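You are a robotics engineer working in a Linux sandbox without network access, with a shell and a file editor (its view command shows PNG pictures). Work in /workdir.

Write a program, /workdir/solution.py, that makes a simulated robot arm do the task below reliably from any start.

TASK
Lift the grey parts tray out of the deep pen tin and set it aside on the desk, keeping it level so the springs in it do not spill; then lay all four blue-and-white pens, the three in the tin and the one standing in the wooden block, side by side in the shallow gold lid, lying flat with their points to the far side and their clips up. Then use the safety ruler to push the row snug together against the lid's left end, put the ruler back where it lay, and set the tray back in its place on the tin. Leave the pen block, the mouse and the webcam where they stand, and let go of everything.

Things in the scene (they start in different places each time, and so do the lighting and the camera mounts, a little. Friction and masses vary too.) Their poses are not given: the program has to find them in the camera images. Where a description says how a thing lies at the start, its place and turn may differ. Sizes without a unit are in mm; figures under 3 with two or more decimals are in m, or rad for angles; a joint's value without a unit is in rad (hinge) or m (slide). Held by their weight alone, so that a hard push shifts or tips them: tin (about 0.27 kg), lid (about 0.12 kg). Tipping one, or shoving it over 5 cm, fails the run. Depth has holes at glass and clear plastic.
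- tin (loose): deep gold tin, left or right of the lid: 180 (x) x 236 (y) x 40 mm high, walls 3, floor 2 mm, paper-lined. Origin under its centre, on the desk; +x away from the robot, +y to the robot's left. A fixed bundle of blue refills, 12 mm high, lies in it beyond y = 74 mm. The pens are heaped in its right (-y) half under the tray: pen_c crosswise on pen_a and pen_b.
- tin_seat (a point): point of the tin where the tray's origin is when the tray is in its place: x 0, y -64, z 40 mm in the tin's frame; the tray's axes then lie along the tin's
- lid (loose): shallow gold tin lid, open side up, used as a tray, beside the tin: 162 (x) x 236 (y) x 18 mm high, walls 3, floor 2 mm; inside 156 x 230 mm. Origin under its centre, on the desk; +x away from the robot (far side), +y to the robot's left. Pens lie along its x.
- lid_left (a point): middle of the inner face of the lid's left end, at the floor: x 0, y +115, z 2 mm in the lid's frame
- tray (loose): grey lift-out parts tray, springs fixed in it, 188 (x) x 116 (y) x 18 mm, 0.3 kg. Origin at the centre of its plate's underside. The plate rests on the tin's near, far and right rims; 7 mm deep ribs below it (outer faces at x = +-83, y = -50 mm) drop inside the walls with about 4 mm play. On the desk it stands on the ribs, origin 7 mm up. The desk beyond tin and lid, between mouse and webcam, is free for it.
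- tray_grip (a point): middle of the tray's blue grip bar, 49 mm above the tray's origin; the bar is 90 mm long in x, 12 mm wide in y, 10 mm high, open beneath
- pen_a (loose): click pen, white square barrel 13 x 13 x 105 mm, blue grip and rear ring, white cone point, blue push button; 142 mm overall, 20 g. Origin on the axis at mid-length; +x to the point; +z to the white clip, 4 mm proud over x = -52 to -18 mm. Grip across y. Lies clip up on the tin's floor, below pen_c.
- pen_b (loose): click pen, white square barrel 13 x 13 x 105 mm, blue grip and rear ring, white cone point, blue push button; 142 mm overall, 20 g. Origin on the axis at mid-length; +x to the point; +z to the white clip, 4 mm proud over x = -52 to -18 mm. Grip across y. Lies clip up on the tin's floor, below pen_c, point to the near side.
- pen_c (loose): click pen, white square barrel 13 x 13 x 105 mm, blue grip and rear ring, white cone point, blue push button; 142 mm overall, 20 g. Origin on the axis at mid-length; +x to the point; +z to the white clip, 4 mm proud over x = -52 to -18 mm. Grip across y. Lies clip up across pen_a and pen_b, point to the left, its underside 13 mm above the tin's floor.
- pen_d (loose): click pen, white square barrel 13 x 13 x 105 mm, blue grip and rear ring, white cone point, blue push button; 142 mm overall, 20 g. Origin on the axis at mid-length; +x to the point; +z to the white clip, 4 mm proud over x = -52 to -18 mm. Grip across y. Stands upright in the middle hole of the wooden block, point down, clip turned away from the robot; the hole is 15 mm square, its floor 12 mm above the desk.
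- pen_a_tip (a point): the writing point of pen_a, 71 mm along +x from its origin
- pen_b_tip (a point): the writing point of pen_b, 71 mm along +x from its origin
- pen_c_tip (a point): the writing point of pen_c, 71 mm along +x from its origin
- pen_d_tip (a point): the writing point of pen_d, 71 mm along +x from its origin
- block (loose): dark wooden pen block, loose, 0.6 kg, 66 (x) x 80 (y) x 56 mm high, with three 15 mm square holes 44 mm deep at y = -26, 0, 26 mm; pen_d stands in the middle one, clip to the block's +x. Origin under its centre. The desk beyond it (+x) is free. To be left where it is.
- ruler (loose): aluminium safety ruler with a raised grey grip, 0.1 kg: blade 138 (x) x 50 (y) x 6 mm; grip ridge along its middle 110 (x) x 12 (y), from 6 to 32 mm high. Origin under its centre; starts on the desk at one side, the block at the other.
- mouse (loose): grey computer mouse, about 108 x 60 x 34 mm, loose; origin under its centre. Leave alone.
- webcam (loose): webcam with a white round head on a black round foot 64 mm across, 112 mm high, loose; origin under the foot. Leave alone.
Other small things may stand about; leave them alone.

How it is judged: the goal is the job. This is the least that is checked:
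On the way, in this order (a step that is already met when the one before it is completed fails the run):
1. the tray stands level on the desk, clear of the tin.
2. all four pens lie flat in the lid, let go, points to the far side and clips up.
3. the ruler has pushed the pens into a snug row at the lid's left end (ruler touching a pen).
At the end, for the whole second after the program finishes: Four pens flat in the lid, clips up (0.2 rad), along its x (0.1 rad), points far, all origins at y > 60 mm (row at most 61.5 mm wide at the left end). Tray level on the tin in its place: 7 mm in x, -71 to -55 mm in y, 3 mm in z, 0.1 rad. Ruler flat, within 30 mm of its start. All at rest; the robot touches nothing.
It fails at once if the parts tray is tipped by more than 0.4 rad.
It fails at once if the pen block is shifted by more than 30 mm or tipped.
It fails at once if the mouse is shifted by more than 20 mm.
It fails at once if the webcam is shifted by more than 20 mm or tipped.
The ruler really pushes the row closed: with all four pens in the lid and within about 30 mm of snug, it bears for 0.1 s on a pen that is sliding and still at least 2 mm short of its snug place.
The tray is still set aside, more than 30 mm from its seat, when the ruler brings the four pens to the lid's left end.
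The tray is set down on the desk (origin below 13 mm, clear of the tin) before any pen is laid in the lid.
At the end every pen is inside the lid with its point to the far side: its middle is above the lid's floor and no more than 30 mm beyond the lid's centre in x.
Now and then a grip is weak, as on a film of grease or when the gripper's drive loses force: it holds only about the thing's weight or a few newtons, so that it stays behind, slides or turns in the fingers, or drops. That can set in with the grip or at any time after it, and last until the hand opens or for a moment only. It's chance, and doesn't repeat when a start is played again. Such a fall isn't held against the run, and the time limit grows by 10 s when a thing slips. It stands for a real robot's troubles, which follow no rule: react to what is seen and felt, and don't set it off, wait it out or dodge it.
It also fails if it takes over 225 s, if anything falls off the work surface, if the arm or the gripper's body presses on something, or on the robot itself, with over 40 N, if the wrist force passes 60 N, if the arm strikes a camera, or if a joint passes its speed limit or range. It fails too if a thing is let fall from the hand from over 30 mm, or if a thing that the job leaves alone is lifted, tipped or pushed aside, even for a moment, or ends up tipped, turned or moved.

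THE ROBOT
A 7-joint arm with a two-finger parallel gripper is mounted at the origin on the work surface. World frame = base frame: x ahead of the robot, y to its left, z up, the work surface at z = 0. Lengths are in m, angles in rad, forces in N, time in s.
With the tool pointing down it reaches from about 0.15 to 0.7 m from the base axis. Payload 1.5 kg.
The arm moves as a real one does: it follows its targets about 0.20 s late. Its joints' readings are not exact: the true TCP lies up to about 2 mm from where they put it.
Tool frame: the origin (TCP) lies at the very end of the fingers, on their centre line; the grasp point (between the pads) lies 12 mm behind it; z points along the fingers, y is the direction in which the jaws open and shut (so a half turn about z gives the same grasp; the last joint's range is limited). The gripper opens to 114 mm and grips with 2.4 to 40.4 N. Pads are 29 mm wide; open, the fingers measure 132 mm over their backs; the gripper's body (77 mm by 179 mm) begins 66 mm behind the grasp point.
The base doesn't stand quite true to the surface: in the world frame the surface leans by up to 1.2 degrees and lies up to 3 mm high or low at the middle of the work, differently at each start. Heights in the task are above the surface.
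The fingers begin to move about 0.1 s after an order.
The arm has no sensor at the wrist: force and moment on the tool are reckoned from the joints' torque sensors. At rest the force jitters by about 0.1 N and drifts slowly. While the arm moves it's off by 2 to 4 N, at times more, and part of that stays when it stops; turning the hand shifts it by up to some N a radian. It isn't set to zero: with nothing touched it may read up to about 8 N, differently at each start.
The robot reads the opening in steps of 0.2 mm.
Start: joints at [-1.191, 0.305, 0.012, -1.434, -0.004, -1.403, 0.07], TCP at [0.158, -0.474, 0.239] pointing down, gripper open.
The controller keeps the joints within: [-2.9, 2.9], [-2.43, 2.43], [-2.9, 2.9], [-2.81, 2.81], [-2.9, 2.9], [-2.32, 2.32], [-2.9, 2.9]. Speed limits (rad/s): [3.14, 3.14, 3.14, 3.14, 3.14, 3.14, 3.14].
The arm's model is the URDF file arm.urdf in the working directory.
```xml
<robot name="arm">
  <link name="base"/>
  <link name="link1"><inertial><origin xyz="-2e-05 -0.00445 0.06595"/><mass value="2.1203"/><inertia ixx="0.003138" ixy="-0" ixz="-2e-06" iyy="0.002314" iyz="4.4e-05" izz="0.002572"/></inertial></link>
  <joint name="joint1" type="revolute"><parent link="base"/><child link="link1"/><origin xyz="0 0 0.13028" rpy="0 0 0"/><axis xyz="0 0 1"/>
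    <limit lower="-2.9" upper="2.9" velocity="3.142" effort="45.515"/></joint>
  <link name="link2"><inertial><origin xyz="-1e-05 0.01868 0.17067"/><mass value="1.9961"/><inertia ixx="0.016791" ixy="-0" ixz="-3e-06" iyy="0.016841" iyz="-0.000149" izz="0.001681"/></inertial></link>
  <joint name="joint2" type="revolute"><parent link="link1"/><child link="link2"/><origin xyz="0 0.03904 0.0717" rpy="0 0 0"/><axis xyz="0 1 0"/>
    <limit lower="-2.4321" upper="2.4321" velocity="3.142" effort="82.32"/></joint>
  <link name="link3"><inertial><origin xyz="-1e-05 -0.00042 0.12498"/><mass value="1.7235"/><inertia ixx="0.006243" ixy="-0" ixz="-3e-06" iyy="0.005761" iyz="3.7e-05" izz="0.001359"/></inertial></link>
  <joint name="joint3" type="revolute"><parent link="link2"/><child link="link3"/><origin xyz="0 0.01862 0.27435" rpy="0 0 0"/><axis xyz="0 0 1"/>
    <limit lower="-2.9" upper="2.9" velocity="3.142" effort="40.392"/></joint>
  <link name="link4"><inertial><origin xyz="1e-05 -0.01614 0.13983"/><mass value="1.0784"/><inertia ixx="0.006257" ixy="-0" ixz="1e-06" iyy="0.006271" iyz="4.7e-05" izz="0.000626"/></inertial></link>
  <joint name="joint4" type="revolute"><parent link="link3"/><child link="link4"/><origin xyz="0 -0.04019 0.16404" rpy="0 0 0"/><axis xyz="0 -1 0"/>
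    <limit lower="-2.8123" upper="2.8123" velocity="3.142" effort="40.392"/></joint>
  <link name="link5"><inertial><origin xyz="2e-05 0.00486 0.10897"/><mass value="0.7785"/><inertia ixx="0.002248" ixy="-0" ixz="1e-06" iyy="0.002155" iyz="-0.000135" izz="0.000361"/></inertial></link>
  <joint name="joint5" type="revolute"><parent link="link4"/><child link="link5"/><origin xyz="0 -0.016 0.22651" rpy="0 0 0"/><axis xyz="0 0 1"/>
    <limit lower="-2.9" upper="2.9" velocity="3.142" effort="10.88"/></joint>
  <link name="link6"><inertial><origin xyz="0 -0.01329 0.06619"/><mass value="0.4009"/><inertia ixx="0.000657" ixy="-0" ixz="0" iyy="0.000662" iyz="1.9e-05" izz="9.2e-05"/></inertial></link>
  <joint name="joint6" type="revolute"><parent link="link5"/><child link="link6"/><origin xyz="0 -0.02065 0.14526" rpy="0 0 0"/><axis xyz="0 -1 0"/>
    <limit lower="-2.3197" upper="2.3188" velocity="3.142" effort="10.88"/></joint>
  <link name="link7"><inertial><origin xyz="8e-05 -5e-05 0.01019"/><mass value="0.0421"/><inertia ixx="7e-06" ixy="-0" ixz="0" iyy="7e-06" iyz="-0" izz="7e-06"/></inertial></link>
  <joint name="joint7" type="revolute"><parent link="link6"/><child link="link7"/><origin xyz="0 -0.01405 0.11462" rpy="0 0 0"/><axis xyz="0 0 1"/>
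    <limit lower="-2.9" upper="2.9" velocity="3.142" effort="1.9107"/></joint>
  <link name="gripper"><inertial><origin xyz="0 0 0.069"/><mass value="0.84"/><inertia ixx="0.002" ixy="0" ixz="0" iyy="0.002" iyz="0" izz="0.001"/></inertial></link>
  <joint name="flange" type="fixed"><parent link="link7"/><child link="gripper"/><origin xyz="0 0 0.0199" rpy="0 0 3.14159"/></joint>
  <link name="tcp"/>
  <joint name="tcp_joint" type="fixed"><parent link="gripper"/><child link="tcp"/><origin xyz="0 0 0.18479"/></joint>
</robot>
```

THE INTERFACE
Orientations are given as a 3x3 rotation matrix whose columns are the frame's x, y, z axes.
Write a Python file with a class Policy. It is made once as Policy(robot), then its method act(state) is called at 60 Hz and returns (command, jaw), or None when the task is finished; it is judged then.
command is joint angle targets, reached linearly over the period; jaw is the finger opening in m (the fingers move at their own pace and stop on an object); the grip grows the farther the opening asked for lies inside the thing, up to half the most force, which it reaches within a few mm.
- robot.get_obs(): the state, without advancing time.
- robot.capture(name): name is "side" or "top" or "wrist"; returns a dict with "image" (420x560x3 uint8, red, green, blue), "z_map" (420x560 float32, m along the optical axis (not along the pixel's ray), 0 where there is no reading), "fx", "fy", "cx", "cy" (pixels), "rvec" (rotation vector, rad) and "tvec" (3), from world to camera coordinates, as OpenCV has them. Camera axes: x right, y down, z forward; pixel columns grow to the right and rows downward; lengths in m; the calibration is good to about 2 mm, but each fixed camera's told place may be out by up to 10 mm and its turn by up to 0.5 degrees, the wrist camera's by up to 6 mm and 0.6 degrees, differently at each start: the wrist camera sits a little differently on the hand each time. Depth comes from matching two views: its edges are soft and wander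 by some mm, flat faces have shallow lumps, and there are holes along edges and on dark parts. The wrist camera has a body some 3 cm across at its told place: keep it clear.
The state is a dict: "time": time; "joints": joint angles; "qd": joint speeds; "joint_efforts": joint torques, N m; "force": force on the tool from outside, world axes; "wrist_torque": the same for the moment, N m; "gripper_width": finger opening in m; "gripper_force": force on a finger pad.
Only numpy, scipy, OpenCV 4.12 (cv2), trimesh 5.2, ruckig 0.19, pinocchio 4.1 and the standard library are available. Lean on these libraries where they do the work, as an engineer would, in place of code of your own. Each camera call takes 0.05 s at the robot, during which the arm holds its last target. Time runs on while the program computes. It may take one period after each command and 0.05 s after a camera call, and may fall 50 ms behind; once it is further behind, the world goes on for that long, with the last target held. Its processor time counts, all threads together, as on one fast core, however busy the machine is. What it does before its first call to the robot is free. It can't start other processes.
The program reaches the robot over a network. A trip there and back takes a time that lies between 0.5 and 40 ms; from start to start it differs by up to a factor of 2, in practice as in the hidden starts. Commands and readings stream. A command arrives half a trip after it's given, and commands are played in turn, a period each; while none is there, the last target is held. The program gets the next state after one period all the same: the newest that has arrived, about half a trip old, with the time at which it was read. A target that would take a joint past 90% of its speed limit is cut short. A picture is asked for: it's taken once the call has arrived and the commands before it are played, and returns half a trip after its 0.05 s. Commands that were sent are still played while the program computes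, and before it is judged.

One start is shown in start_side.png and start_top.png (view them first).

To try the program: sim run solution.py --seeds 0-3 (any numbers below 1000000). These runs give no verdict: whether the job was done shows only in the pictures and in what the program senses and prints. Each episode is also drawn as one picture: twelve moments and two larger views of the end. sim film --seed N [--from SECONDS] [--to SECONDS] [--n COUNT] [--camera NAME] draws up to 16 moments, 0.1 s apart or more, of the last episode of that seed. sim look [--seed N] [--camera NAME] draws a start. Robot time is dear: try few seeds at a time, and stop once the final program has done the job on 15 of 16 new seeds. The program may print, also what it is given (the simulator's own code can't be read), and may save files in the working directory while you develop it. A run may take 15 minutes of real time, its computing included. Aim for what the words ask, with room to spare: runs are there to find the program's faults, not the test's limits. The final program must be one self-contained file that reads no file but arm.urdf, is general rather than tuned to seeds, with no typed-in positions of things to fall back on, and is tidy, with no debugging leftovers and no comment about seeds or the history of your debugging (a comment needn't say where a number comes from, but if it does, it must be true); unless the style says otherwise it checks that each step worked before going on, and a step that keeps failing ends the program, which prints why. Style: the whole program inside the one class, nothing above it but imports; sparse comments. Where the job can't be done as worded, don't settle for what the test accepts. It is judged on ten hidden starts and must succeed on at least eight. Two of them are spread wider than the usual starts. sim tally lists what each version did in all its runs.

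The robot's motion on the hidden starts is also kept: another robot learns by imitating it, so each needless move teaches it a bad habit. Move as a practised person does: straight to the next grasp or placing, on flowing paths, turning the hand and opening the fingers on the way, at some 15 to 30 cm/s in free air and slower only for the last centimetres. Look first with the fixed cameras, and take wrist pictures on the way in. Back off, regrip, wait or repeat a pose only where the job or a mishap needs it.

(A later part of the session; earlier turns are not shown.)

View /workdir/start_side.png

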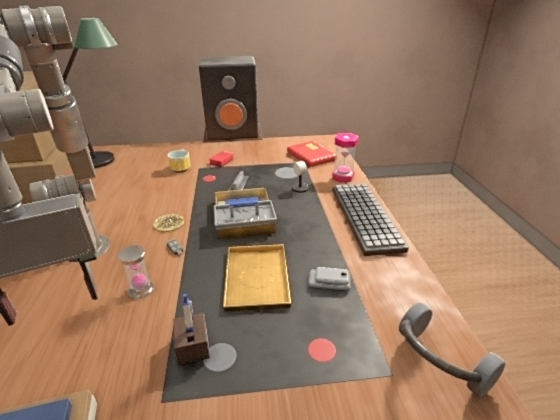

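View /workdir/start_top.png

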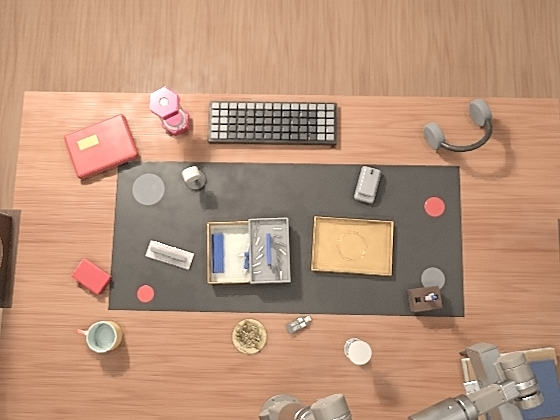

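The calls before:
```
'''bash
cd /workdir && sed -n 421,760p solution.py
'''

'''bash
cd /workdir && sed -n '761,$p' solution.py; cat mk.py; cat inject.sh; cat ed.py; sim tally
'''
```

```text

    def leave(self, find, height, opening=0.05):
        yield from self.release(0.006)
        clear = self.goal[2] + 0.018
        self.stroke(np.r_[0, 0, height - self.goal[2], 0, 0, 0, 0])
        while self.pose[2] < clear:
            yield
        self.jaw = opening
        yield from self.until(0.12)
        return find(self.look()) or (yield from self.look_again(find))

    def grasp_on(self, bar, bite, yaw):
        yaw += self.wrap(bar["yaw"] - yaw, np.pi)
        pitch = bar["pitch"] * np.sign(np.cos(yaw - bar["yaw"])) * (abs(bar["pitch"]) > 0.05)
        at = bar["at"] + bite * self.turn(yaw, pitch, 0)[:, 2]
        return self.hand(at, at[2], yaw, pitch)

    def holding(self, view, place, top):
        """The hand pose that has the held bar level over a place, its upper face at the height top."""
        P = self.cloud(view, 2, view["tool"].inverse() * view["pose"]).reshape(-1, 3)
        P = P[(abs(P[:, 1]) < 0.003) & (abs(P[:, 0] - 0.028) < 0.011) & (abs(P[:, 2] + 0.015) < 0.025)]
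        slope, z = np.polyfit(P[:, 0], P[:, 2], 1) if len(P) > 15 else (0.0, -self.BITE)
        if abs(slope) < 0.07 and len(P) > 15:
            slope, z = 0.0, np.median(P[:, 2])
        print(f"DBG holding slope {slope:.3f} z {z*1e3:.1f} n {len(P)}")
        yaw, pitch = self.goal[3] + self.wrap(place[2] - self.goal[3], np.pi), -np.arctan(slope)
        at = np.r_[place[:2], top] - z * self.turn(yaw, pitch, 0)[:, 2]
        return self.hand(at, at[2], yaw, pitch)

    def choose_grasp(self, place, height, target, turn, either_way=False):
        """Of the grasps half a turn apart, the one needing the least turning there and on to the target."""
        options = []
        nearest = self.goal[3] + self.wrap(place[2] - self.goal[3], np.pi)
        for yaw in nearest + np.pi * np.array([0, -1, 1]):
            for then in turn + 2 * np.pi * np.array([0, -1, 1] if either_way else [0]):
                strained = sum(abs(a - np.arctan2(p[1], p[0])) > 2.78 for a, p in ((yaw, place), (yaw + then, target)))
                options.append((abs(yaw - self.goal[3]) + abs(then) + 0.25 * abs(yaw + then) + 1.5 * strained, yaw, then))
        for _, yaw, then in sorted(options):
            if self.swivel(place, height, yaw) is not None and self.swivel(target, height, yaw + then) is not None:
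                return self.hand(place, height, yaw)
        raise self.GiveUp("no grasp is within reach")

    def reachable_yaw(self, place, height, yaw, period=np.pi):
        options = self.goal[3] + self.wrap(yaw - self.goal[3], period) + period * np.array([0, -1, 1])
        for option in sorted(options, key=lambda o: abs(o - self.goal[3])):
            if self.swivel(place, height, option) is not None:
                return option
        raise self.GiveUp("a placing is out of reach")

    # ---- motion

    def fk(self, q):
        pin.framesForwardKinematics(self.model, self.data, np.asarray(q, float))
        return self.data.oMf[self.tcp].copy()

    def felt_pose(self):
        return self.desk.inverse() * self.fk(self.state["joints"])

    def turn(self, yaw, pitch, roll):
        return pin.rpy.rpyToMatrix(np.pi + roll, pitch, yaw)

    def ik(self, pose, q, steps):
        want = self.desk * pin.SE3(self.turn(*pose[3:6]), pose[:3])
        q, free = q.copy(), [0, 1, 3, 4, 5, 6]
        q[2] = pose[6]
        for _ in range(steps):
            T = self.fk(q)
            error = np.r_[want.translation - T.translation, pin.log3(want.rotation @ T.rotation.T)]
            if np.linalg.norm(error) < 1e-6:
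                break
            J = pin.computeFrameJacobian(self.model, self.data, q, self.tcp, pin.LOCAL_WORLD_ALIGNED)[:, free]
            q[free] += np.clip(np.linalg.solve(J.T @ J + 1e-5 * np.eye(6), J.T @ error), -0.4, 0.4)
        return q, np.linalg.norm(error)

    def swivel(self, place, height, yaw, pitch=0.0, roll=0.0):
        """The least elbow swivel that keeps the last joint off its limit; None if out of reach."""
        bearing = np.arctan2(place[1], place[0])
        if abs(bearing - yaw) > 3.3:
            return None
        q = np.array([bearing, 0.5, 0, -1.4, 0, -1.25, bearing - yaw])
        for swivel in np.sign(yaw - bearing) * np.arange(0, 0.8, 0.15):
            q, error = self.ik(np.r_[place[:2], height, yaw, pitch, roll, swivel], q, 10)
            if error > 1e-4 or q[3] > -0.2:
                return None
            if abs(q[6]) < 2.78:
                return swivel
        return None

    def hand(self, place, height, yaw, pitch=0.0, roll=0.0):
        swivel = self.swivel(place, height, yaw, pitch, roll)
        if swivel is None:
            raise self.GiveUp("a pose is out of reach")
        return np.r_[place[:2], height, yaw, pitch, roll, swivel]

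    def stroke(self, step, speed=0.28, accel=0.9, path=None):
        span = max(np.linalg.norm(step[:3]), *(abs(step[3:]) * [0.16, 0.3, 0.3, 0.3]), 1e-5)
        limits, timing = ruckig.InputParameter(1), ruckig.Trajectory(1)
        limits.target_position = [1.0]
        limits.max_velocity, limits.max_acceleration, limits.max_jerk = [speed / span], [accel / span], [5 * accel / span]
        ruckig.Ruckig(1).calculate(limits, timing)
        stroke = dict(t=0.0, T=timing.duration, timing=timing, path=path or (lambda s: s * step))
        self.strokes.append(stroke)
        self.goal = self.goal + step
        return stroke

    def slide(self, place, x, y, *limits):
        self.stroke(np.r_[(self.on(place, x, y) - place)[:2], np.zeros(5)], *limits)

    def time_to(self, stroke, share):
        times = np.linspace(0, stroke["T"], 30)
        return np.interp(share, [stroke["timing"].at_time(t)[0][0] for t in times], times) - stroke["t"]

    def remaining(self):
        return max((s["T"] - s["t"] for s in self.strokes), default=0.0)

    def travel(self, goal, over, leave, hang=0.0, radius=0.04, jaw=None):
        """Rise, cross and sink in one arc that clears what stands on the way; returns just before arriving."""
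        start, up = self.goal.copy(), np.eye(7)[2]
        share = np.linspace(0.01, 0.99, 25)
        marks = np.vstack(list(self.marks.values()))
        apart = np.linalg.norm(start[:2] + share[:, None, None] * (goal - start)[:2] - marks[:, :2], axis=2)
        need = np.maximum(np.where(apart < radius, marks[:, 2] + hang + 0.012, 0),
                          np.where(apart < 0.115, marks[:, 2] - 0.058, 0)).max(1)
        top = max(over, need.max(), start[2], goal[2])
        need[0] = max(need[0], min(leave, top))
        rise = self.stroke(up * (top - start[2]))
        cross = self.stroke((goal - start) * (1 - up))
        sink = self.stroke(up * (goal[2] - top), 0.2, 0.6)
        low = need > start[2]
        if low.any():
            lifted = self.time_to(rise, (need - start[2])[low] / max(top - start[2], 1e-6))
            cross["t"] = -max(0, (lifted - self.time_to(cross, share[low])).max())
        arrival = cross["T"] - cross["t"]
        high = need > goal[2]
        passed = self.time_to(cross, share[high]) - self.time_to(sink, (top - need[high]) / max(top - goal[2], 1e-6))
        sink["t"] = -max(0, arrival - 0.55 * sink["T"] - 0.1, *passed)
        while cross["T"] - cross["t"] > 0.15 or rise["T"] - rise["t"] > 0.2:
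            if jaw is not None and cross["t"] >= 0:
                self.jaw = jaw
            yield

    def lower(self, goal, enter, early=-0.1):
        """Sink onto the goal, lined up by the height enter; tells whether something stopped the hand."""
        up = np.eye(7)[2]
        if self.goal[2] < enter - 0.005 and np.linalg.norm((goal - self.goal)[:2]) > 0.008:
            self.stroke(up * (enter - self.goal[2]))
            yield from self.until(0.15)
        start = self.goal[2]
        lined_up = self.stroke((goal - self.goal) * (1 - up), accel=0.8)["T"]
        sink = self.stroke(up * (goal[2] - start), 0.2, 0.5)
        if start > goal[2]:
            sink["t"] = -max(0, 0.85 * lined_up - self.time_to(sink, (start - enter) / (start - goal[2])))
        free = self.state["force"][2]
        for _ in range(int((self.remaining() - early) / self.DT)):
            yield
            if self.state["force"][2] - free > 9:
                self.strokes, self.goal = [], self.pose.copy()
                self.goal[2] = self.felt_pose().translation[2]
                self.q = self.ik(self.goal, self.q, 5)[0]
                return True
        return False

    def halt(self):
        while self.pace > 0 and self.strokes:
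            self.pace = max(self.pace - self.DT / 0.25, 0)
            yield
        self.strokes, self.goal, self.pace = [], self.pose.copy(), 1.0

    def refit(self, pose):
        """Solve the joints afresh for a pose and let the jump fade out."""
        q = self.ik(pose, self.q, 5)[0]
        self.fade, self.q, self.pose = self.fade + self.q - q, q, pose.copy()

    def wait(self, seconds):
        for _ in range(round(seconds / self.DT)):
            yield

    def until(self, left):
        while self.remaining() > left:
            yield

    def arrive(self, settle):
        yield from self.until(0)
        yield from self.wait(settle)

    # ---- plane geometry

    def wrap(self, angle, period=2 * np.pi):
        return (angle + period / 2) % period - period / 2

    def on(self, place, x, y):
        c, s = np.cos(place[2]), np.sin(place[2])
        return place + [c * x - s * y, s * x + c * y, 0]

    def within(self, place, P):
        c, s = np.cos(place[2]), np.sin(place[2])
        return (P[..., :2] - place[:2]) @ np.array([[c, -s], [s, c]])

    def inside(self, place, size, P, margin):
        return (abs(self.within(place, P)) < np.array(size) / 2 + margin).all(-1)

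    def border(self, size, count):
        t, half = np.linspace(-0.46, 0.46, count), np.full(count, 0.5)
        points = np.vstack([np.c_[half, t], np.c_[-half, t], np.c_[t, half], np.c_[t, -half]]) * size
        return points, np.repeat([[1, 0], [-1, 0], [0, 1], [0, -1]], count, 0)

    def outline(self, place, size, height, count=8):
        x, y = self.border(size, count)[0].T
        c, s = np.cos(place[2]), np.sin(place[2])
        return np.c_[place[0] + c * x - s * y, place[1] + s * x + c * y, np.full_like(x, height)]

    # ---- cameras

    def capture(self, name):
        c = self.robot.capture(name)
        pose = pin.SE3(cv2.Rodrigues(np.asarray(c["rvec"], float))[0], np.ravel(c["tvec"]).astype(float)).inverse()
        return dict(rgb=c["image"], z=c["z_map"], pose=pose, f=np.array([c["fx"], c["fy"]]), c=np.array([c["cx"], c["cy"]]))

    def project(self, view, P):
        Q = (P - view["pose"].translation) @ view["pose"].rotation
        return Q[..., :2] / Q[..., 2:] * view["f"] + view["c"]

    def rays(self, view, uv, pose):
        return ((uv - view["c"]) / view["f"]) @ pose.rotation[:, :2].T + pose.rotation[:, 2]

    def cloud(self, view, step, pose=None):
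        pose = view["pose"] if pose is None else pose
        v, u = np.mgrid[0:view["z"].shape[0]:step, 0:view["z"].shape[1]:step]
        z = view["z"][::step, ::step]
        return pose.translation + self.rays(view, np.dstack([u, v]), pose) * np.where(z > 0, z, np.nan)[..., None]

    def sample(self, view, image, P, outside=0.0):
        uv = self.project(view, P).astype("f4")
        return cv2.remap(image, uv, None, cv2.INTER_LINEAR, borderValue=outside)

    def look(self, view=None):
        """A wrist picture; the bare desk in it refines the desk's plane and the camera's tilt on the hand."""
        view = view or self.capture("wrist")
        tool = view["pose"] * self.told_mount.inverse()
        Q = self.cloud(view, 8, self.mount).reshape(-1, 3)
        P = Q @ tool.rotation.T + tool.translation
        A = np.c_[P[:, :2], np.ones(len(P)), -np.cross(Q, tool.rotation[2])[:, :2]]
        off = P[:, 2] - A @ self.fit
        bare = abs(off) < (0.03 if self.pose is None else 0.008)
        bare &= ~self.inside(self.tin, self.TIN, P, 0.025) & ~self.inside(self.lid, self.LID, P, 0.025)
        if bare.sum() > 100:
            bare &= abs(off - np.median(off[bare])) < 0.003
            r, _, b = view["rgb"][::8, ::8].reshape(-1, 3)[bare].T + 10.0
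            self.warmth += 0.5 * (np.clip(np.percentile(np.log(r / b), 15), 0, 0.25) - self.warmth)
            self.normal = 0.8 * self.normal + np.c_[A[bare].T @ A[bare], A[bare].T @ P[bare, 2]] / 1000
            system = self.normal + self.prior
            self.fit = np.linalg.solve(system[:, :5], system[:, 5])
            self.desk = self.plane_frame(self.fit)
            if self.pose is not None:
                self.refit(self.pose)
        view["tool"] = self.desk.inverse() * tool
        view["pose"] = view["tool"] * pin.exp6(np.r_[0, 0, 0, self.fit[3:], 0]) * self.mount
        return view

    def plane_frame(self, plane):
        return pin.SE3(pin.exp3(np.r_[plane[1], -plane[0], 0]), np.r_[0, 0, plane[2]])

    def calibrate(self, view):
        """Find the wrist camera's true mount from the outline of the open fingers."""
        told = self.told_mount = self.fk(self.state["joints"]).inverse() * view["pose"]
        edges = []
        for s in (1, -1):
            y = s * self.state["gripper_width"] / 2
            edges += [([-0.011, y, -0.0006], [0.011, y, -0.0006], [0, -s, 0]),
                      ([-0.0142, y, -0.003], [-0.0142, y, -0.022], [-1, 0, 0]),
                      ([0.0132, y + s * 0.004, 0], [0.0132, y + s * 0.007, 0], [1, 0, 0]),
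                      ([0.0132, y + s * 0.0084, -0.003], [0.0132, y + s * 0.0084, -0.012], [0, s, 0])]
        first, last, out = np.array(edges).transpose(1, 0, 2)
        P = np.linspace(first, last, 12, axis=1).reshape(-1, 3)
        along, out = np.repeat(last - first, 12, 0), np.repeat(out, 12, 0)
        grey = cv2.GaussianBlur(cv2.cvtColor(view["rgb"], cv2.COLOR_RGB2GRAY).astype("f4"), (0, 0), 0.7)

        def pixels(x, points=P):
            return self.project(dict(view, pose=pin.exp6(x) * told), points)

        x = np.zeros(6)
        for reach in (22, 8, 3, 3):
            uv = pixels(x)
            n = (pixels(x, P + 0.01 * along) - uv)[:, ::-1] * [1, -1]
            n *= (np.sign(((pixels(x, P + 0.001 * out) - uv) * n).sum(1)) / np.linalg.norm(n, axis=1))[:, None]
            s = np.arange(-reach, reach + 0.1, 0.25)
            line = cv2.remap(grey, (uv[:, None] + n[:, None] * s[:, None]).astype("f4"), None, cv2.INTER_CUBIC)
            edge = uv + n * s[2:-2][(line[:, 4:] - line[:, :-4]).argmax(1), None]
            fit = least_squares(lambda x: np.r_[((pixels(x) - edge) * n).sum(1), x / np.repeat([0.01, 0.003], 3)],
                                x, loss="soft_l1", f_scale=0.5, x_scale=0.001, max_nfev=12)
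            x = fit.x
        if np.median(abs(fit.fun)) > 0.7:
            raise self.GiveUp("the fingers cannot be made out in the wrist picture")
        self.mount = pin.exp6(x) * told

    # ---- the first look, from above

    def survey(self):
        view, wrist = self.capture("top"), self.capture("wrist")
        self.calibrate(wrist)
        P = self.cloud(view, 3).reshape(-1, 3)
        P = P[(P[:, 0] > 0.15) & (np.hypot(P[:, 0], P[:, 1]) < 0.85) & (abs(P[:, 2]) < 0.06)]
        A, keep = np.c_[P[:, :2], np.ones(len(P))], slice(None)
        for band in (0.02, 0.01, 0.006, 0.006):
            plane = np.linalg.lstsq(A[keep], P[keep, 2], rcond=None)[0]
            keep = abs(A @ plane - P[:, 2]) < band
        view["pose"] = self.plane_frame(plane).inverse() * view["pose"]
        self.fit, self.normal = np.r_[plane, 0, 0], np.zeros((5, 6))
        weight = np.diag([0.004, 0.004, 0.0005, 0.01, 0.01])
        self.prior = np.c_[weight, weight @ self.fit]
        self.map_desk(view)
        self.look(wrist)
        self.q = np.array(self.state["joints"])
        T = self.felt_pose()
        self.goal = np.r_[T.translation, np.arctan2(T.rotation[1, 0], T.rotation[0, 0]), 0, 0, self.q[2]]
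        self.refit(self.goal)

    def map_desk(self, view):
        P = self.cloud(view, 1)
        seen = np.isfinite(P[..., 2]).astype("f4")
        height = cv2.blur(np.nan_to_num(P[..., 2]).astype("f4"), (3, 3)) / np.maximum(cv2.blur(seen, (3, 3)), 0.01)
        xy = np.dstack(np.meshgrid(np.arange(0.16, 0.95, self.CELL), np.arange(-0.68, 0.68, self.CELL), indexing="ij"))
        ground = np.dstack([xy, np.zeros(xy.shape[:2])])
        H = self.sample(view, height, ground)
        r, g, b = cv2.split(self.sample(view, view["rgb"], ground).astype("f4") + 1)
        raised = np.clip(H / 0.045, 0, 1)
        reach = np.hypot(xy[..., 0], xy[..., 1]) < 0.82
        eye = view["pose"].translation

        def find(name, terms, yaws, top, where, least):
            best = (-np.inf,)
            for yaw in yaws:
                score = sum(cv2.filter2D(f.astype("f4"), -1, self.stencil(size, yaw, 0.012)) for f, size in terms)
                _, peak, _, (j, i) = cv2.minMaxLoc(score, where.astype("u1"))
                best = max(best, (peak, i, j, yaw))
            peak, i, j, yaw = best
            print("DBG %.2f"%peak,end=' ')
            if peak < least:
                raise self.GiveUp(f"the {name} cannot be found")
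            return np.r_[xy[i, j] + (eye[:2] - xy[i, j]) * top / eye[2], yaw]
```

```text

        square = np.arange(-0.48, 0.49, 0.08)
        blue = np.clip((b - r) / (b + r) * 8, 0, 1) * (H > 0.05)
        self.tray = find("tray", [(raised, self.TRAY), (blue, (0.09, 0.012))], square, 0.06, reach, 0.5)
        self.tin = self.on(self.tray, 0, -self.SEAT_Y)
        reach &= ~self.inside(self.tin, self.TIN, xy, 0.02)
        gold = np.clip((g - b) / (g + b) * 8 - 0.6, 0, 1) * (r < 1.45 * g) * (1 - raised)
        self.lid = find("lid", [(gold + 0.5 * np.log(r), self.LID)], square, 0.01, reach, 0.2)
        reach &= ~self.inside(self.lid, self.LID, xy, 0.02)
        brown = cv2.morphologyEx(((r > 1.17 * g) & (g < 160)).astype("u1"), cv2.MORPH_CLOSE, np.ones((5, 5)))
        is_low = cv2.blur(H, (9, 9)) < 0.02
        self.block = find("pen block", [(raised, self.BLOCK), (raised * brown, self.BLOCK)],
                          np.arange(-0.72, 0.73, 0.12), self.BLOCK_TOP, reach & ~is_low & (brown > 0), 0.6)
        other_side = (xy[..., 1] - self.tin[1]) * (self.block[1] - self.tin[1]) < 0
        grey = cv2.blur((r < 1.35 * b).astype("f4"), (9, 9)) > 0.7
        self.ruler = find("ruler", [(np.log(b), self.RULER), (np.clip(H / 0.02, -1, 1), (0.11, 0.024))],
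                          np.arange(-1.57, 1.57, 0.13), 0.006, reach & is_low & grey & other_side, 0.2)
        self.ruler_home, self.registered = None, False

        P = np.dstack([P[..., :2], height])[::2, ::2].reshape(-1, 3)
        P = P[(P[:, 2] > 0.012) & (P[:, 2] < 0.2) & (P[:, 0] > 0.15) & (np.hypot(P[:, 0], P[:, 1]) < 1)]
        P = P[~self.inside(self.tin, self.TIN, P, 0.02) & ~self.inside(self.block, self.BLOCK, P, 0.02)]
        P = P[np.linalg.norm(P[:, :2] - self.fk(self.state["joints"]).translation[:2], axis=1) > 0.14]
        self.marks = dict(others=P[P[:, 2] > 0.03], block=np.array([np.r_[self.block[:2], 0.158]]),
                          tin=self.outline(self.tin, self.TIN, self.TIN_RIM),
                          lid=self.outline(self.lid, self.LID, self.LID_RIM))

        # Bare desk is flat and has the colour of the mat, of the wood or of a blend of the two.
        tint = np.dstack([np.log(r / g), np.log(g / b)])
        flat = abs(H) < 0.006
        ends = cv2.kmeans(tint[flat][::20], 2, None, (cv2.TERM_CRITERIA_MAX_ITER, 10, 0), 1, cv2.KMEANS_PP_CENTERS)[2]
        across = (ends[1] - ends[0])[::-1] * [1, -1]
        taken = abs((tint - ends[0]) @ across) > 0.09 * np.linalg.norm(across)
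        taken |= (self.sample(view, seen, ground) < 0.5) | (cv2.blur(H, (3, 3)) > 0.011)
        taken = cv2.morphologyEx(taken.astype("u1"), cv2.MORPH_OPEN, np.ones((3, 3))) > 0
        for place, size in ((self.tin, self.TIN), (self.lid, self.LID), (self.ruler, self.RULER), (self.block, self.BLOCK)):
            taken |= self.inside(place, size, xy, 0.004)
        taken = taken.astype("u1")
        for point in P[P[:, 2] > 0.07]:
            cv2.circle(taken, np.round((point[:2] - xy[0, 0]) / self.CELL).astype(int)[::-1].tolist(), 5, 1, -1)
        self.aside = self.free_place(xy, cv2.distanceTransform(1 - taken, cv2.DIST_L2, 3) * self.CELL)

    def stencil(self, size, yaw, ring):
        n = int((np.hypot(*size) / 2 + ring) / self.CELL) + 1
        grid = np.dstack(np.mgrid[-n:n + 1, -n:n + 1]) * self.CELL
        out = (abs(self.within(np.r_[0, 0, yaw], grid)) - np.array(size) / 2).max(2)
        inner, outer = (np.clip(0.5 - (out - e) / self.CELL, 0, 1) for e in (0, ring))
        return (inner / inner.sum() - (outer - inner) / (outer - inner).sum()).astype("f4")

    def free_place(self, xy, room):
        """A roomy place for the tray, near and by preference beyond tin and lid, with a clear way to it."""
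        tall = np.vstack([self.marks["others"], self.marks["block"]])
        tall = tall[tall[:, 2] > 0.045]
        options, xy = [], xy[::2, ::2]
        for turn in (0, np.pi / 2, -np.pi / 2):
            for yaw in {turn, turn + self.tray[2]}:
                footprint = (self.stencil(self.TRAY, yaw, self.CELL)[::2, ::2] > 0).astype("u1")
                gap = cv2.erode(room[::2, ::2], footprint, borderValue=0)
                radius = np.linalg.norm(xy, axis=2)
                cost = np.linalg.norm(xy - self.tray[:2], axis=2) + 0.04 * abs(yaw - self.tray[2])
                cost += 8 * np.maximum(0.035 - gap, 0) + 0.2 * (xy[..., 0] < self.tin[0] + 0.1)
                cost += 0.002 * np.sign(turn) * np.sign(self.tray[1])
                fits = (gap > 0.016) & (radius < 0.73) & (radius > 0.3)
                options += zip(cost[fits], *xy[fits].T, np.full(fits.sum(), yaw))
        for _, *place in sorted(options)[::3]:
            way = np.linspace(self.tray, place, 12)
            if not any(self.inside(p, self.TRAY, tall, 0.02).any() for p in way):
                return np.array(place)
        raise self.GiveUp("there is no free place for the tray")

    # ---- close looks, from the wrist

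    def blue(self, view):
        r, _, b = cv2.split(view["rgb"].astype("f4") + 10)
        tint, wide = np.log(b / r) + self.warmth, np.ones((15, 15))
        # Colour bleeds, so thin blue parts on gold only show as darker and bluer than their surroundings.
        thin = (cv2.morphologyEx(tint, cv2.MORPH_TOPHAT, wide) > 0.4) & (r < 0.6 * cv2.morphologyEx(r, cv2.MORPH_CLOSE, wide))
        mask = ((tint > 0.3) | thin & (tint > -0.05)).astype("u1")
        # Glare leaves a pale streak between blue edges.
        glare = (b > 215) & (tint > 0.08) & (cv2.morphologyEx(mask, cv2.MORPH_CLOSE, np.ones((19, 19))) > 0)
        return mask | glare

    def proud(self, view):
        """Mask of narrow things that stand well above what is beside them."""
        height = cv2.medianBlur(np.nan_to_num(self.cloud(view, 2)[..., 2]).astype("f4"), 3)
        size = int(0.015 * view["f"][0] / view["pose"].translation[2]) | 1
        rise = cv2.morphologyEx(height, cv2.MORPH_TOPHAT, cv2.getStructuringElement(cv2.MORPH_ELLIPSE, (size, size)))
        mask = (rise > 0.016) & (height < view["tool"].translation[2] - 0.01)
        return cv2.resize(mask.astype("u1"), view["z"].shape[::-1])

    def bars(self, view, mask, split=True):
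        """Middle, axis, length and width of each patch of the mask, taken as a bar of square section."""
        size = 2 * int(0.002 * view["f"][0] / view["pose"].translation[2]) + 1
        if split:
            mask = cv2.morphologyEx(mask, cv2.MORPH_CLOSE, np.ones((3, 3)))
        mask = cv2.morphologyEx(mask, cv2.MORPH_OPEN, cv2.getStructuringElement(cv2.MORPH_ELLIPSE, (size, size)))
        count, labels, boxes, _ = cv2.connectedComponentsWithStats(mask)
        eye, found = view["pose"].translation, []
        for k in range(1, count):
            u0, v0, w, h, area = boxes[k]
            if not 20 < area < 9000:
                continue
            patch = np.pad(labels[v0:v0 + h, u0:u0 + w] == k, 1).astype("u1")
            v, u = np.nonzero(patch)
            depth = cv2.distanceTransform(patch, cv2.DIST_L2, 3)[v, u]
            u, v = u + u0 - 1, v + v0 - 1
            rays, z = self.rays(view, np.c_[u, v], view["pose"]), view["z"][v, u]
            core = (z > 0) & (depth > 0.5 * depth.max())
            if core.sum() < 5:
                continue
            P = eye + rays[core] * z[core, None]
            flat = eye[:2] + rays[:, :2] * ((np.median(P[:, 2]) - eye[2]) / rays[:, 2:])
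            way = np.linalg.eigh(np.cov(flat.T))[1][:, 1]
            along = (P[:, :2] - flat.mean(0)) @ way
            slope = np.polyfit(along, P[:, 2], 1)[0] if np.ptp(along) > 0.015 else 0.0
            axis = np.r_[way, slope] / np.hypot(1, slope)
            side = np.r_[-way[1], way[0], 0]
            up = np.cross(axis, side)
            top = np.percentile(P @ up, 65)
            width = 0.012 if np.ptp(flat @ side[:2]) > 0.0095 else 0.007
            Q = eye + rays * ((top - 0.5 * width - eye @ up) / (rays @ up))[:, None]
            way = np.linalg.eigh(np.cov(Q.T))[1][:, 2]
            axis = way * np.sign(way @ axis)
            side = np.cross(up, axis)
            ends = np.percentile(Q @ axis, [2, 98])
            length = np.ptp(ends) / 0.96
            bar = dict(at=Q.mean(0) + axis * (ends.mean() - Q.mean(0) @ axis), axis=axis, length=length,
                       width=(Q @ side).std() * 12 ** 0.5, **self.heading(axis))
            low, high = np.percentile(P[:, 2], [10, 90])
            if split and bar["width"] > 0.02 and length < 0.08:
                # Pens that touch are told apart by height or by the dark crease between them.
                if high - low > 0.009:
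                    parts = [self.cloud(view, 1)[..., 2] > high - 0.006]
                    parts.append(~parts[0])
                else:
                    shade = view["rgb"][..., 2]
                    parts = [cv2.morphologyEx(shade, cv2.MORPH_BLACKHAT, np.ones((5, 5))) < 0.15 * shade]
                found += [b for part in parts for b in self.bars(view, ((labels == k) & part).astype("u1"), False)]
            else:
                found.append(bar)
        return found

    def heading(self, axis):
        return dict(yaw=np.arctan2(axis[1], axis[0]), pitch=-np.arcsin(axis[2]))

    def nearest_bar(self, bars, length, place):
        bars = [b for b in bars if abs(b["length"] - length - 0.002) < 0.01 and 0.008 < b["width"] < 0.022]
        bar = min(bars, key=lambda b: np.linalg.norm(b["at"][:2] - place[:2]), default=None)
        if bar is None:
            return None, place
        return bar, np.r_[bar["at"][:2], place[2] + self.wrap(bar["yaw"] - place[2], np.pi)]

    def find_bar(self, view):
        before = self.tray
        for mask in (self.blue, self.proud):
            bars = [b for b in self.bars(view, mask(view)) if b["at"][2] > 0.04]
            bar, self.tray = self.nearest_bar(bars, 0.09, self.tray)
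            if bar:
                break
        else:
            return None
        self.marks["tray"] = self.outline(self.tray, (0.09, 0.012), bar["at"][2] + 0.005)
        if not self.registered:
            # The tray, seen by both cameras, shows how far the top camera is out.
            self.registered, shift = True, np.r_[self.tray[:2] - before[:2], 0]
            self.lid, self.block, self.ruler, self.aside = (p + shift for p in (self.lid, self.block, self.ruler, self.aside))
            self.marks = {name: P + shift for name, P in self.marks.items()}
            self.tin = self.on(self.tray, 0, -self.SEAT_Y)
        return bar

    def find_seated_bar(self, view):
        self.tin = self.find_rim(view, self.tin, self.TIN, self.TIN_RIM, beyond=0.01)
        return self.find_bar(view)

    def find_ridge(self, view):
        r, _, b = cv2.split(view["rgb"].astype("f4"))
        grey = abs(r - b) < 0.2 * (r + b)
        ridge, self.ruler = self.nearest_bar(self.bars(view, self.proud(view) * grey), 0.11, self.ruler)
        return ridge

    def fit_outline(self, view, image, place, size, height, spread=0.0, beyond=-1.0):
        """Fit a level rectangle to where the image falls off outwards, coarse to fine; None if too little shows."""
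        hidden = cv2.dilate((self.cloud(view, 2)[..., 2] > height + 0.008).astype("u1"), np.ones((3, 3)))
        image[cv2.resize(hidden, image.shape[::-1], interpolation=cv2.INTER_NEAREST) > 0] = np.nan
        points, out = self.border(size, 14)
        for step, count, span in ((0.004, 4, 0.004), (0.0013, 3, 0.0015), (0.0004, 2, 0.0007)):
            r = np.arange(-count, count + 1) * step
            tries = place + np.stack(np.meshgrid(r, r, r / (max(size) / 2)), -1).reshape(-1, 3)
            x, y = np.vstack([points - max(span, spread) * out, points + max(span, spread) * out]).T
            c, s = np.cos(tries[:, 2:]), np.sin(tries[:, 2:])
            P = np.dstack([tries[:, :1] + c * x - s * y, tries[:, 1:2] + s * x + c * y, np.full((len(c), len(x)), height)])
            inner, outer = np.hsplit(self.sample(view, image, P, np.nan), 2)
            fall = np.nan_to_num(np.tanh(inner - outer)) * (points[:, 1] > beyond)
            k = fall.sum(1).argmax()
            place, sides = tries[k], fall[k].reshape(2, 2, -1).mean(2)
        print("DBG rim", height, (place * 1e3).round(1), sides.ravel().round(2))
        return place if sides.max(1).min() > 0.12 else None

    def find_rim(self, view, place, size, height, beyond=-1.0):
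        gold = view["rgb"].astype("f4") @ np.array([1 / 80, 0, -0.6 / 80], "f4")
        found = self.fit_outline(view, gold, place, size, height, beyond=beyond)
        return place if found is None else found

    def find_upright_pen(self, view):
        P = self.cloud(view, 1)
        near = P[::2, ::2][np.linalg.norm(P[::2, ::2, :2] - self.block[:2], axis=2) < 0.075]
        face = near[abs(near[:, 2] - self.BLOCK_TOP) < 0.005, :2]
        if len(face) < 200:
            return None
        middle, _, angle = cv2.minAreaRect(face.astype("f4"))
        rough = np.r_[middle, self.wrap(np.radians(angle), np.pi / 2)]
        level = np.clip(P[..., 2], 0.036, self.BLOCK_TOP).astype("f4") / 0.02
        block = self.fit_outline(view, level, rough, self.BLOCK, self.BLOCK_TOP, 0.003)
        if block is None:
            return None
        self.block = block
        top = near[(abs(near[:, 2] - 0.15) < 0.008) & (np.linalg.norm(near[:, :2] - block[:2], axis=1) < 0.012), :2]
        print("DBG block", rough, len(top), np.median(top, 0) * 1e3)
        return (block[:2] + np.median(top, axis=0)) / 2 if len(top) > 5 else None

    def find_pens(self, view):
        """A pen shows as its blue grip and, in line with that, its blue button; a stripe marks the clip's face."""
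        bars = self.bars(view, self.blue(view))
        red, pens = view["rgb"][..., 0].astype("f4") + 1, []

        def misfit(pair):
            line = pair[0]["at"] - pair[1]["at"]
            return np.hypot(np.linalg.norm(line) - (self.PEN_GRIP - self.PEN_BUTTON),
                            0.4 * np.linalg.norm(np.cross(line, pair[0]["axis"])))

        grips = [b for b in bars if 0.026 < b["length"] < 0.043 and 0.009 < b["width"] < 0.022]
        pairs = sorted(((grip, b) for grip in grips for b in bars if b["length"] < 0.028), key=misfit)
        while pairs and misfit(pairs[0]) < 0.009:
            grip, button = pairs[0]
            pairs = [pair for pair in pairs if pair[0] is not grip and pair[1] is not button]
            axis = (grip["at"] - button["at"]) / np.linalg.norm(grip["at"] - button["at"])
            pen = dict(at=grip["at"] - self.PEN_GRIP * axis, axis=axis, view=view, **self.heading(axis))
            x, y = np.meshgrid(np.linspace(-0.012, 0.009, 12), np.linspace(-0.006, 0.006, 13), indexing="ij")
            face = np.dstack([x, y, np.full_like(x, self.PEN / 2)]) @ self.pen_frame(pen).T
            shade = self.sample(view, red, pen["at"] + face)
            flanks = np.minimum(np.maximum.accumulate(shade, 1), np.maximum.accumulate(shade[:, ::-1], 1)[:, ::-1])
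            pen["clip_up"] = np.mean((shade < 0.9 * flanks)[:, 3:10].any(1)) > 0.3
            pen["dbg"] = (grip["length"], grip["width"], button["length"], button["width"], np.median((shade / (flanks+.1))[:, 3:10].min(1)) / 10)
            pens.append(pen)
        return pens

    def review(self, view):
        """Sort the pens in sight into those well laid and those still to be picked up."""
        for pen in sorted(self.find_pens(view), key=lambda p: -self.within(self.lid, p["at"])[1]):
            if pen["at"][2] > view["tool"].translation[2] - 0.015:
                continue
            (x, y), yaw = self.within(self.lid, pen["at"]), self.wrap(pen["yaw"] - self.lid[2])
            self.loose = [p for p in self.loose if p["view"] is view or np.linalg.norm(p["at"] - pen["at"]) > 0.02
                          or abs(self.wrap(p["yaw"] - pen["yaw"])) > 0.5]
            print("DBG pen", (np.r_[x, y, pen["at"][2]] * 1e3).round(1), "yaw %.3f pitch %.3f" % (yaw, pen["pitch"]), pen["clip_up"], (np.array(pen["dbg"]) * 1e3).round(1))
            lengthwise = abs(x) < 0.012 and abs(yaw) < 0.2 and y < self.LID_LEFT
            if lengthwise and any(abs(y - known) < 0.008 for known, _ in self.laid):
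                continue
            leaves_room = y > self.FIRST_SLOT - (len(self.laid) + 1.3) * self.SLOT_PITCH
            if lengthwise and leaves_room and pen["clip_up"] and pen["at"][2] < 0.0115 and abs(pen["pitch"]) < 0.06:
                self.laid.append((y, yaw))
            else:
                self.loose.append(pen)

    def pen_frame(self, pen):
        return pin.rpy.rpyToMatrix(0, pen["pitch"], pen["yaw"])

    def finger_room(self, pen):
        """Where along a lying pen, and how far open, the fingers fit beside it; else the side that is too crowded."""
        P = self.cloud(pen["view"], 2).reshape(-1, 3)
        P = P[P[:, 2] < pen["view"]["tool"].translation[2] - 0.015]
        x, y, z = ((P - pen["at"]) @ self.pen_frame(pen)).T
        beside = np.c_[x, y][(z > 0) & (abs(y) > 0.0125) & (abs(y) < 0.03)]
        walls = np.vstack([self.outline(self.tin, self.TIN, self.TIN_RIM, 120), self.outline(self.lid, self.LID, self.LID_RIM, 120)])
        walls = (walls - pen["at"]) @ self.pen_frame(pen)
        x, y = np.vstack([beside, np.repeat(walls[walls[:, 2] > -0.003, :2], 5, 0)]).T
        for opening in (0.026, 0.021, 0.017):
            for along in (0, -0.01, 0.01, -0.02, 0.02, -0.032):
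                if np.sum((abs(x - along) < 0.018) & (abs(y) < opening / 2 + 0.0105)) < 12:
                    return along, opening, 0
        return 0, 0.017, np.sign(np.mean(np.sign(y[(abs(x) < 0.018) & (abs(y) < 0.019)])) + 0.01)

    def clip_side(self, pen):
        """To which side the white clip of a pen lying in the lid sticks out; 0 if to neither."""
        x, y = np.meshgrid(np.r_[-0.046:-0.024:6j, -0.012:0.012:6j], np.linspace(-0.013, 0.013, 40), indexing="ij")
        shade = self.sample(pen["view"], pen["view"]["rgb"].astype("f4"), pen["at"] + np.dstack([x, y, 0 * x]) @ self.pen_frame(pen).T)
        white = shade[..., 2] > 0.72 * shade[..., 0]
        right, left = (white[:6].mean(0) - white[6:].mean(0)).reshape(2, -1).sum(1) * 0.026 / 39
        print("DBG clip", right, left)
        return np.sign(left - right) * (abs(left - right) > 0.0015)

    def pen_in_hand(self, view, hold):
        """Measure how far the held pen has turned and slid in the fingers."""
        to_tool, ahead = view["tool"].inverse(), self.PEN_GRIP if hold["side"] > 0 else self.PEN_BUTTON
        for bar in self.bars(view, self.blue(view)):
            x, y, z = to_tool.act(bar["at"]) + [0, 0, hold["depth"]]
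            along = ahead - hold["side"] * np.hypot(x, z)
            if x > 0 and abs(y) < 0.005 and abs(along - hold["along"]) < 0.016 and bar["length"] < 0.043:
                print("DBG inhand", hold["along"], "-> %.1f droop %.3f y %.1f len %.1f" % (along * 1e3, hold["side"] * np.arctan2(z, x), y * 1e3, bar["length"] * 1e3))
                hold.update(along=along, droop=hold["side"] * np.arctan2(z, x))
                return

    def row_is_level(self, view):
        """Whether pens, none riding on another, fill the strip between the lid's left end and the ruler."""
        P = self.cloud(view, 2).reshape(-1, 3)
        x, y = self.within(self.lid, P).T
        ahead = x * np.cos(self.goal[3] - self.lid[2])
        heights = P[(abs(ahead - 0.03) < 0.012) & (abs(y - 0.087) < 0.021) & (P[:, 2] < 0.05), 2]
        print("DBG row", np.percentile(heights, [2, 10, 50, 90, 98]).round(4))
        return len(heights) > 50 and np.mean(abs(heights - 0.016) < 0.006) > 0.85
import sys
src=open('solution.py').read()
src+='''

_P=Policy
class Policy(_P):
    def __init__(s,robot):
        s.shots=[];s.log=[];s.cpu=[]
        class R:
            def capture(_,n):
                c=robot.capture(n);s.shots.append((n,c,s.state));return c
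        super().__init__(R())
        s.name=None
    def act(s,st):
        import pickle,time,traceback
        t=time.process_time()
        try: r=super().act(st)
        except Exception: traceback.print_exc(file=__import__('sys').stdout); r=None
        if s.name is None: s.name='d/run_%d_%d.pkl'%(round(s.tray[0]*1000),round(s.tray[1]*1000))
        if r is None:
            [pickle.dump(s.shots[i:i+30],open(s.name+'.%d'%(i//30),'wb')) for i in range(0,len(s.shots),30)];pickle.dump(dict(n=len(s.shots),log=s.log),open(s.name,'wb'));print('saved',s.name)
        else: s.log.append((st,r,s.pose.copy(),(s.desk.inverse()*s.fk(st['joints'])).translation.copy()))
        return r
'''
if len(sys.argv)>1: src+=open(sys.argv[1]).read()
open('dev.py','w').write(src)
sed "s/__PLAN__/$1/;s/__SALT__/${3:-0}/" inj.py > inj_.py; python3 mk.py inj_.py; sim run dev.py --seeds $2 > out.txt; cut -c1-160 out.txt| grep -v DBG
def rep(a,b,f='solution.py'):
    s=open(f).read()
    assert s.count(a)==1,(s.count(a),a)
    open(f,'w').write(s.replace(a,b))
def between(a,b,new,f='solution.py'):
    s=open(f).read();i=s.index(a);j=s.index(b,i)
    open(f,'w').write(s[:i]+new+s[j:])
version 1, probe0.py: 8 runs, on seeds 0-7; peak wrist force 0 N, highest fall 0 mm, largest shift of a thing to be left alone 0 mm
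version 2, probe1.py: 2 runs, on seeds 2-3; peak wrist force 4 N, highest fall 0 mm, largest shift of a thing to be left alone 0 mm
version 3, dev.py: 1 runs, on seeds 2; peak wrist force 8 N, highest fall 0 mm, largest shift of a thing to be left alone 0 mm
version 4, t1.py: 1 runs, on seeds 3; peak wrist force 2 N, highest fall 0 mm, largest shift of a thing to be left alone 0 mm
version 5, t1.py: 1 runs, on seeds 4; peak wrist force 2 N, highest fall 0 mm, largest shift of a thing to be left alone 0 mm
version 6, dev.py: 2 runs, on seeds 2-3; peak wrist force 12 N, highest fall 1 mm, largest shift of a thing to be left alone 2 mm
version 7, dev.py: 1 runs, on seeds 4; peak wrist force 36 N, highest fall 68 mm, largest shift of a thing to be left alone 0 mm
version 8, dev.py: 1 runs, on seeds 4; peak wrist force 8 N, highest fall 58 mm, largest shift of a thing to be left alone 1 mm
version 9, dev.py: 4 runs, on seeds 0-1,5,7; peak wrist force 29 N, highest fall 54 mm, largest shift of a thing to be left alone 833 mm
version 10, dev.py: 2 runs, on seeds 0,7; peak wrist force 19 N, highest fall 0 mm, largest shift of a thing to be left alone 0 mm
version 11, dev.py: 4 runs, on seeds 10-13; peak wrist force 5 N, highest fall 0 mm, largest shift of a thing to be left alone 669 mm
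version 12, probe0.py: 36 runs, on seeds 20-55; peak wrist force 1 N, highest fall 0 mm, largest shift of a thing to be left alone 0 mm
The program as it stands hasn't run.
```

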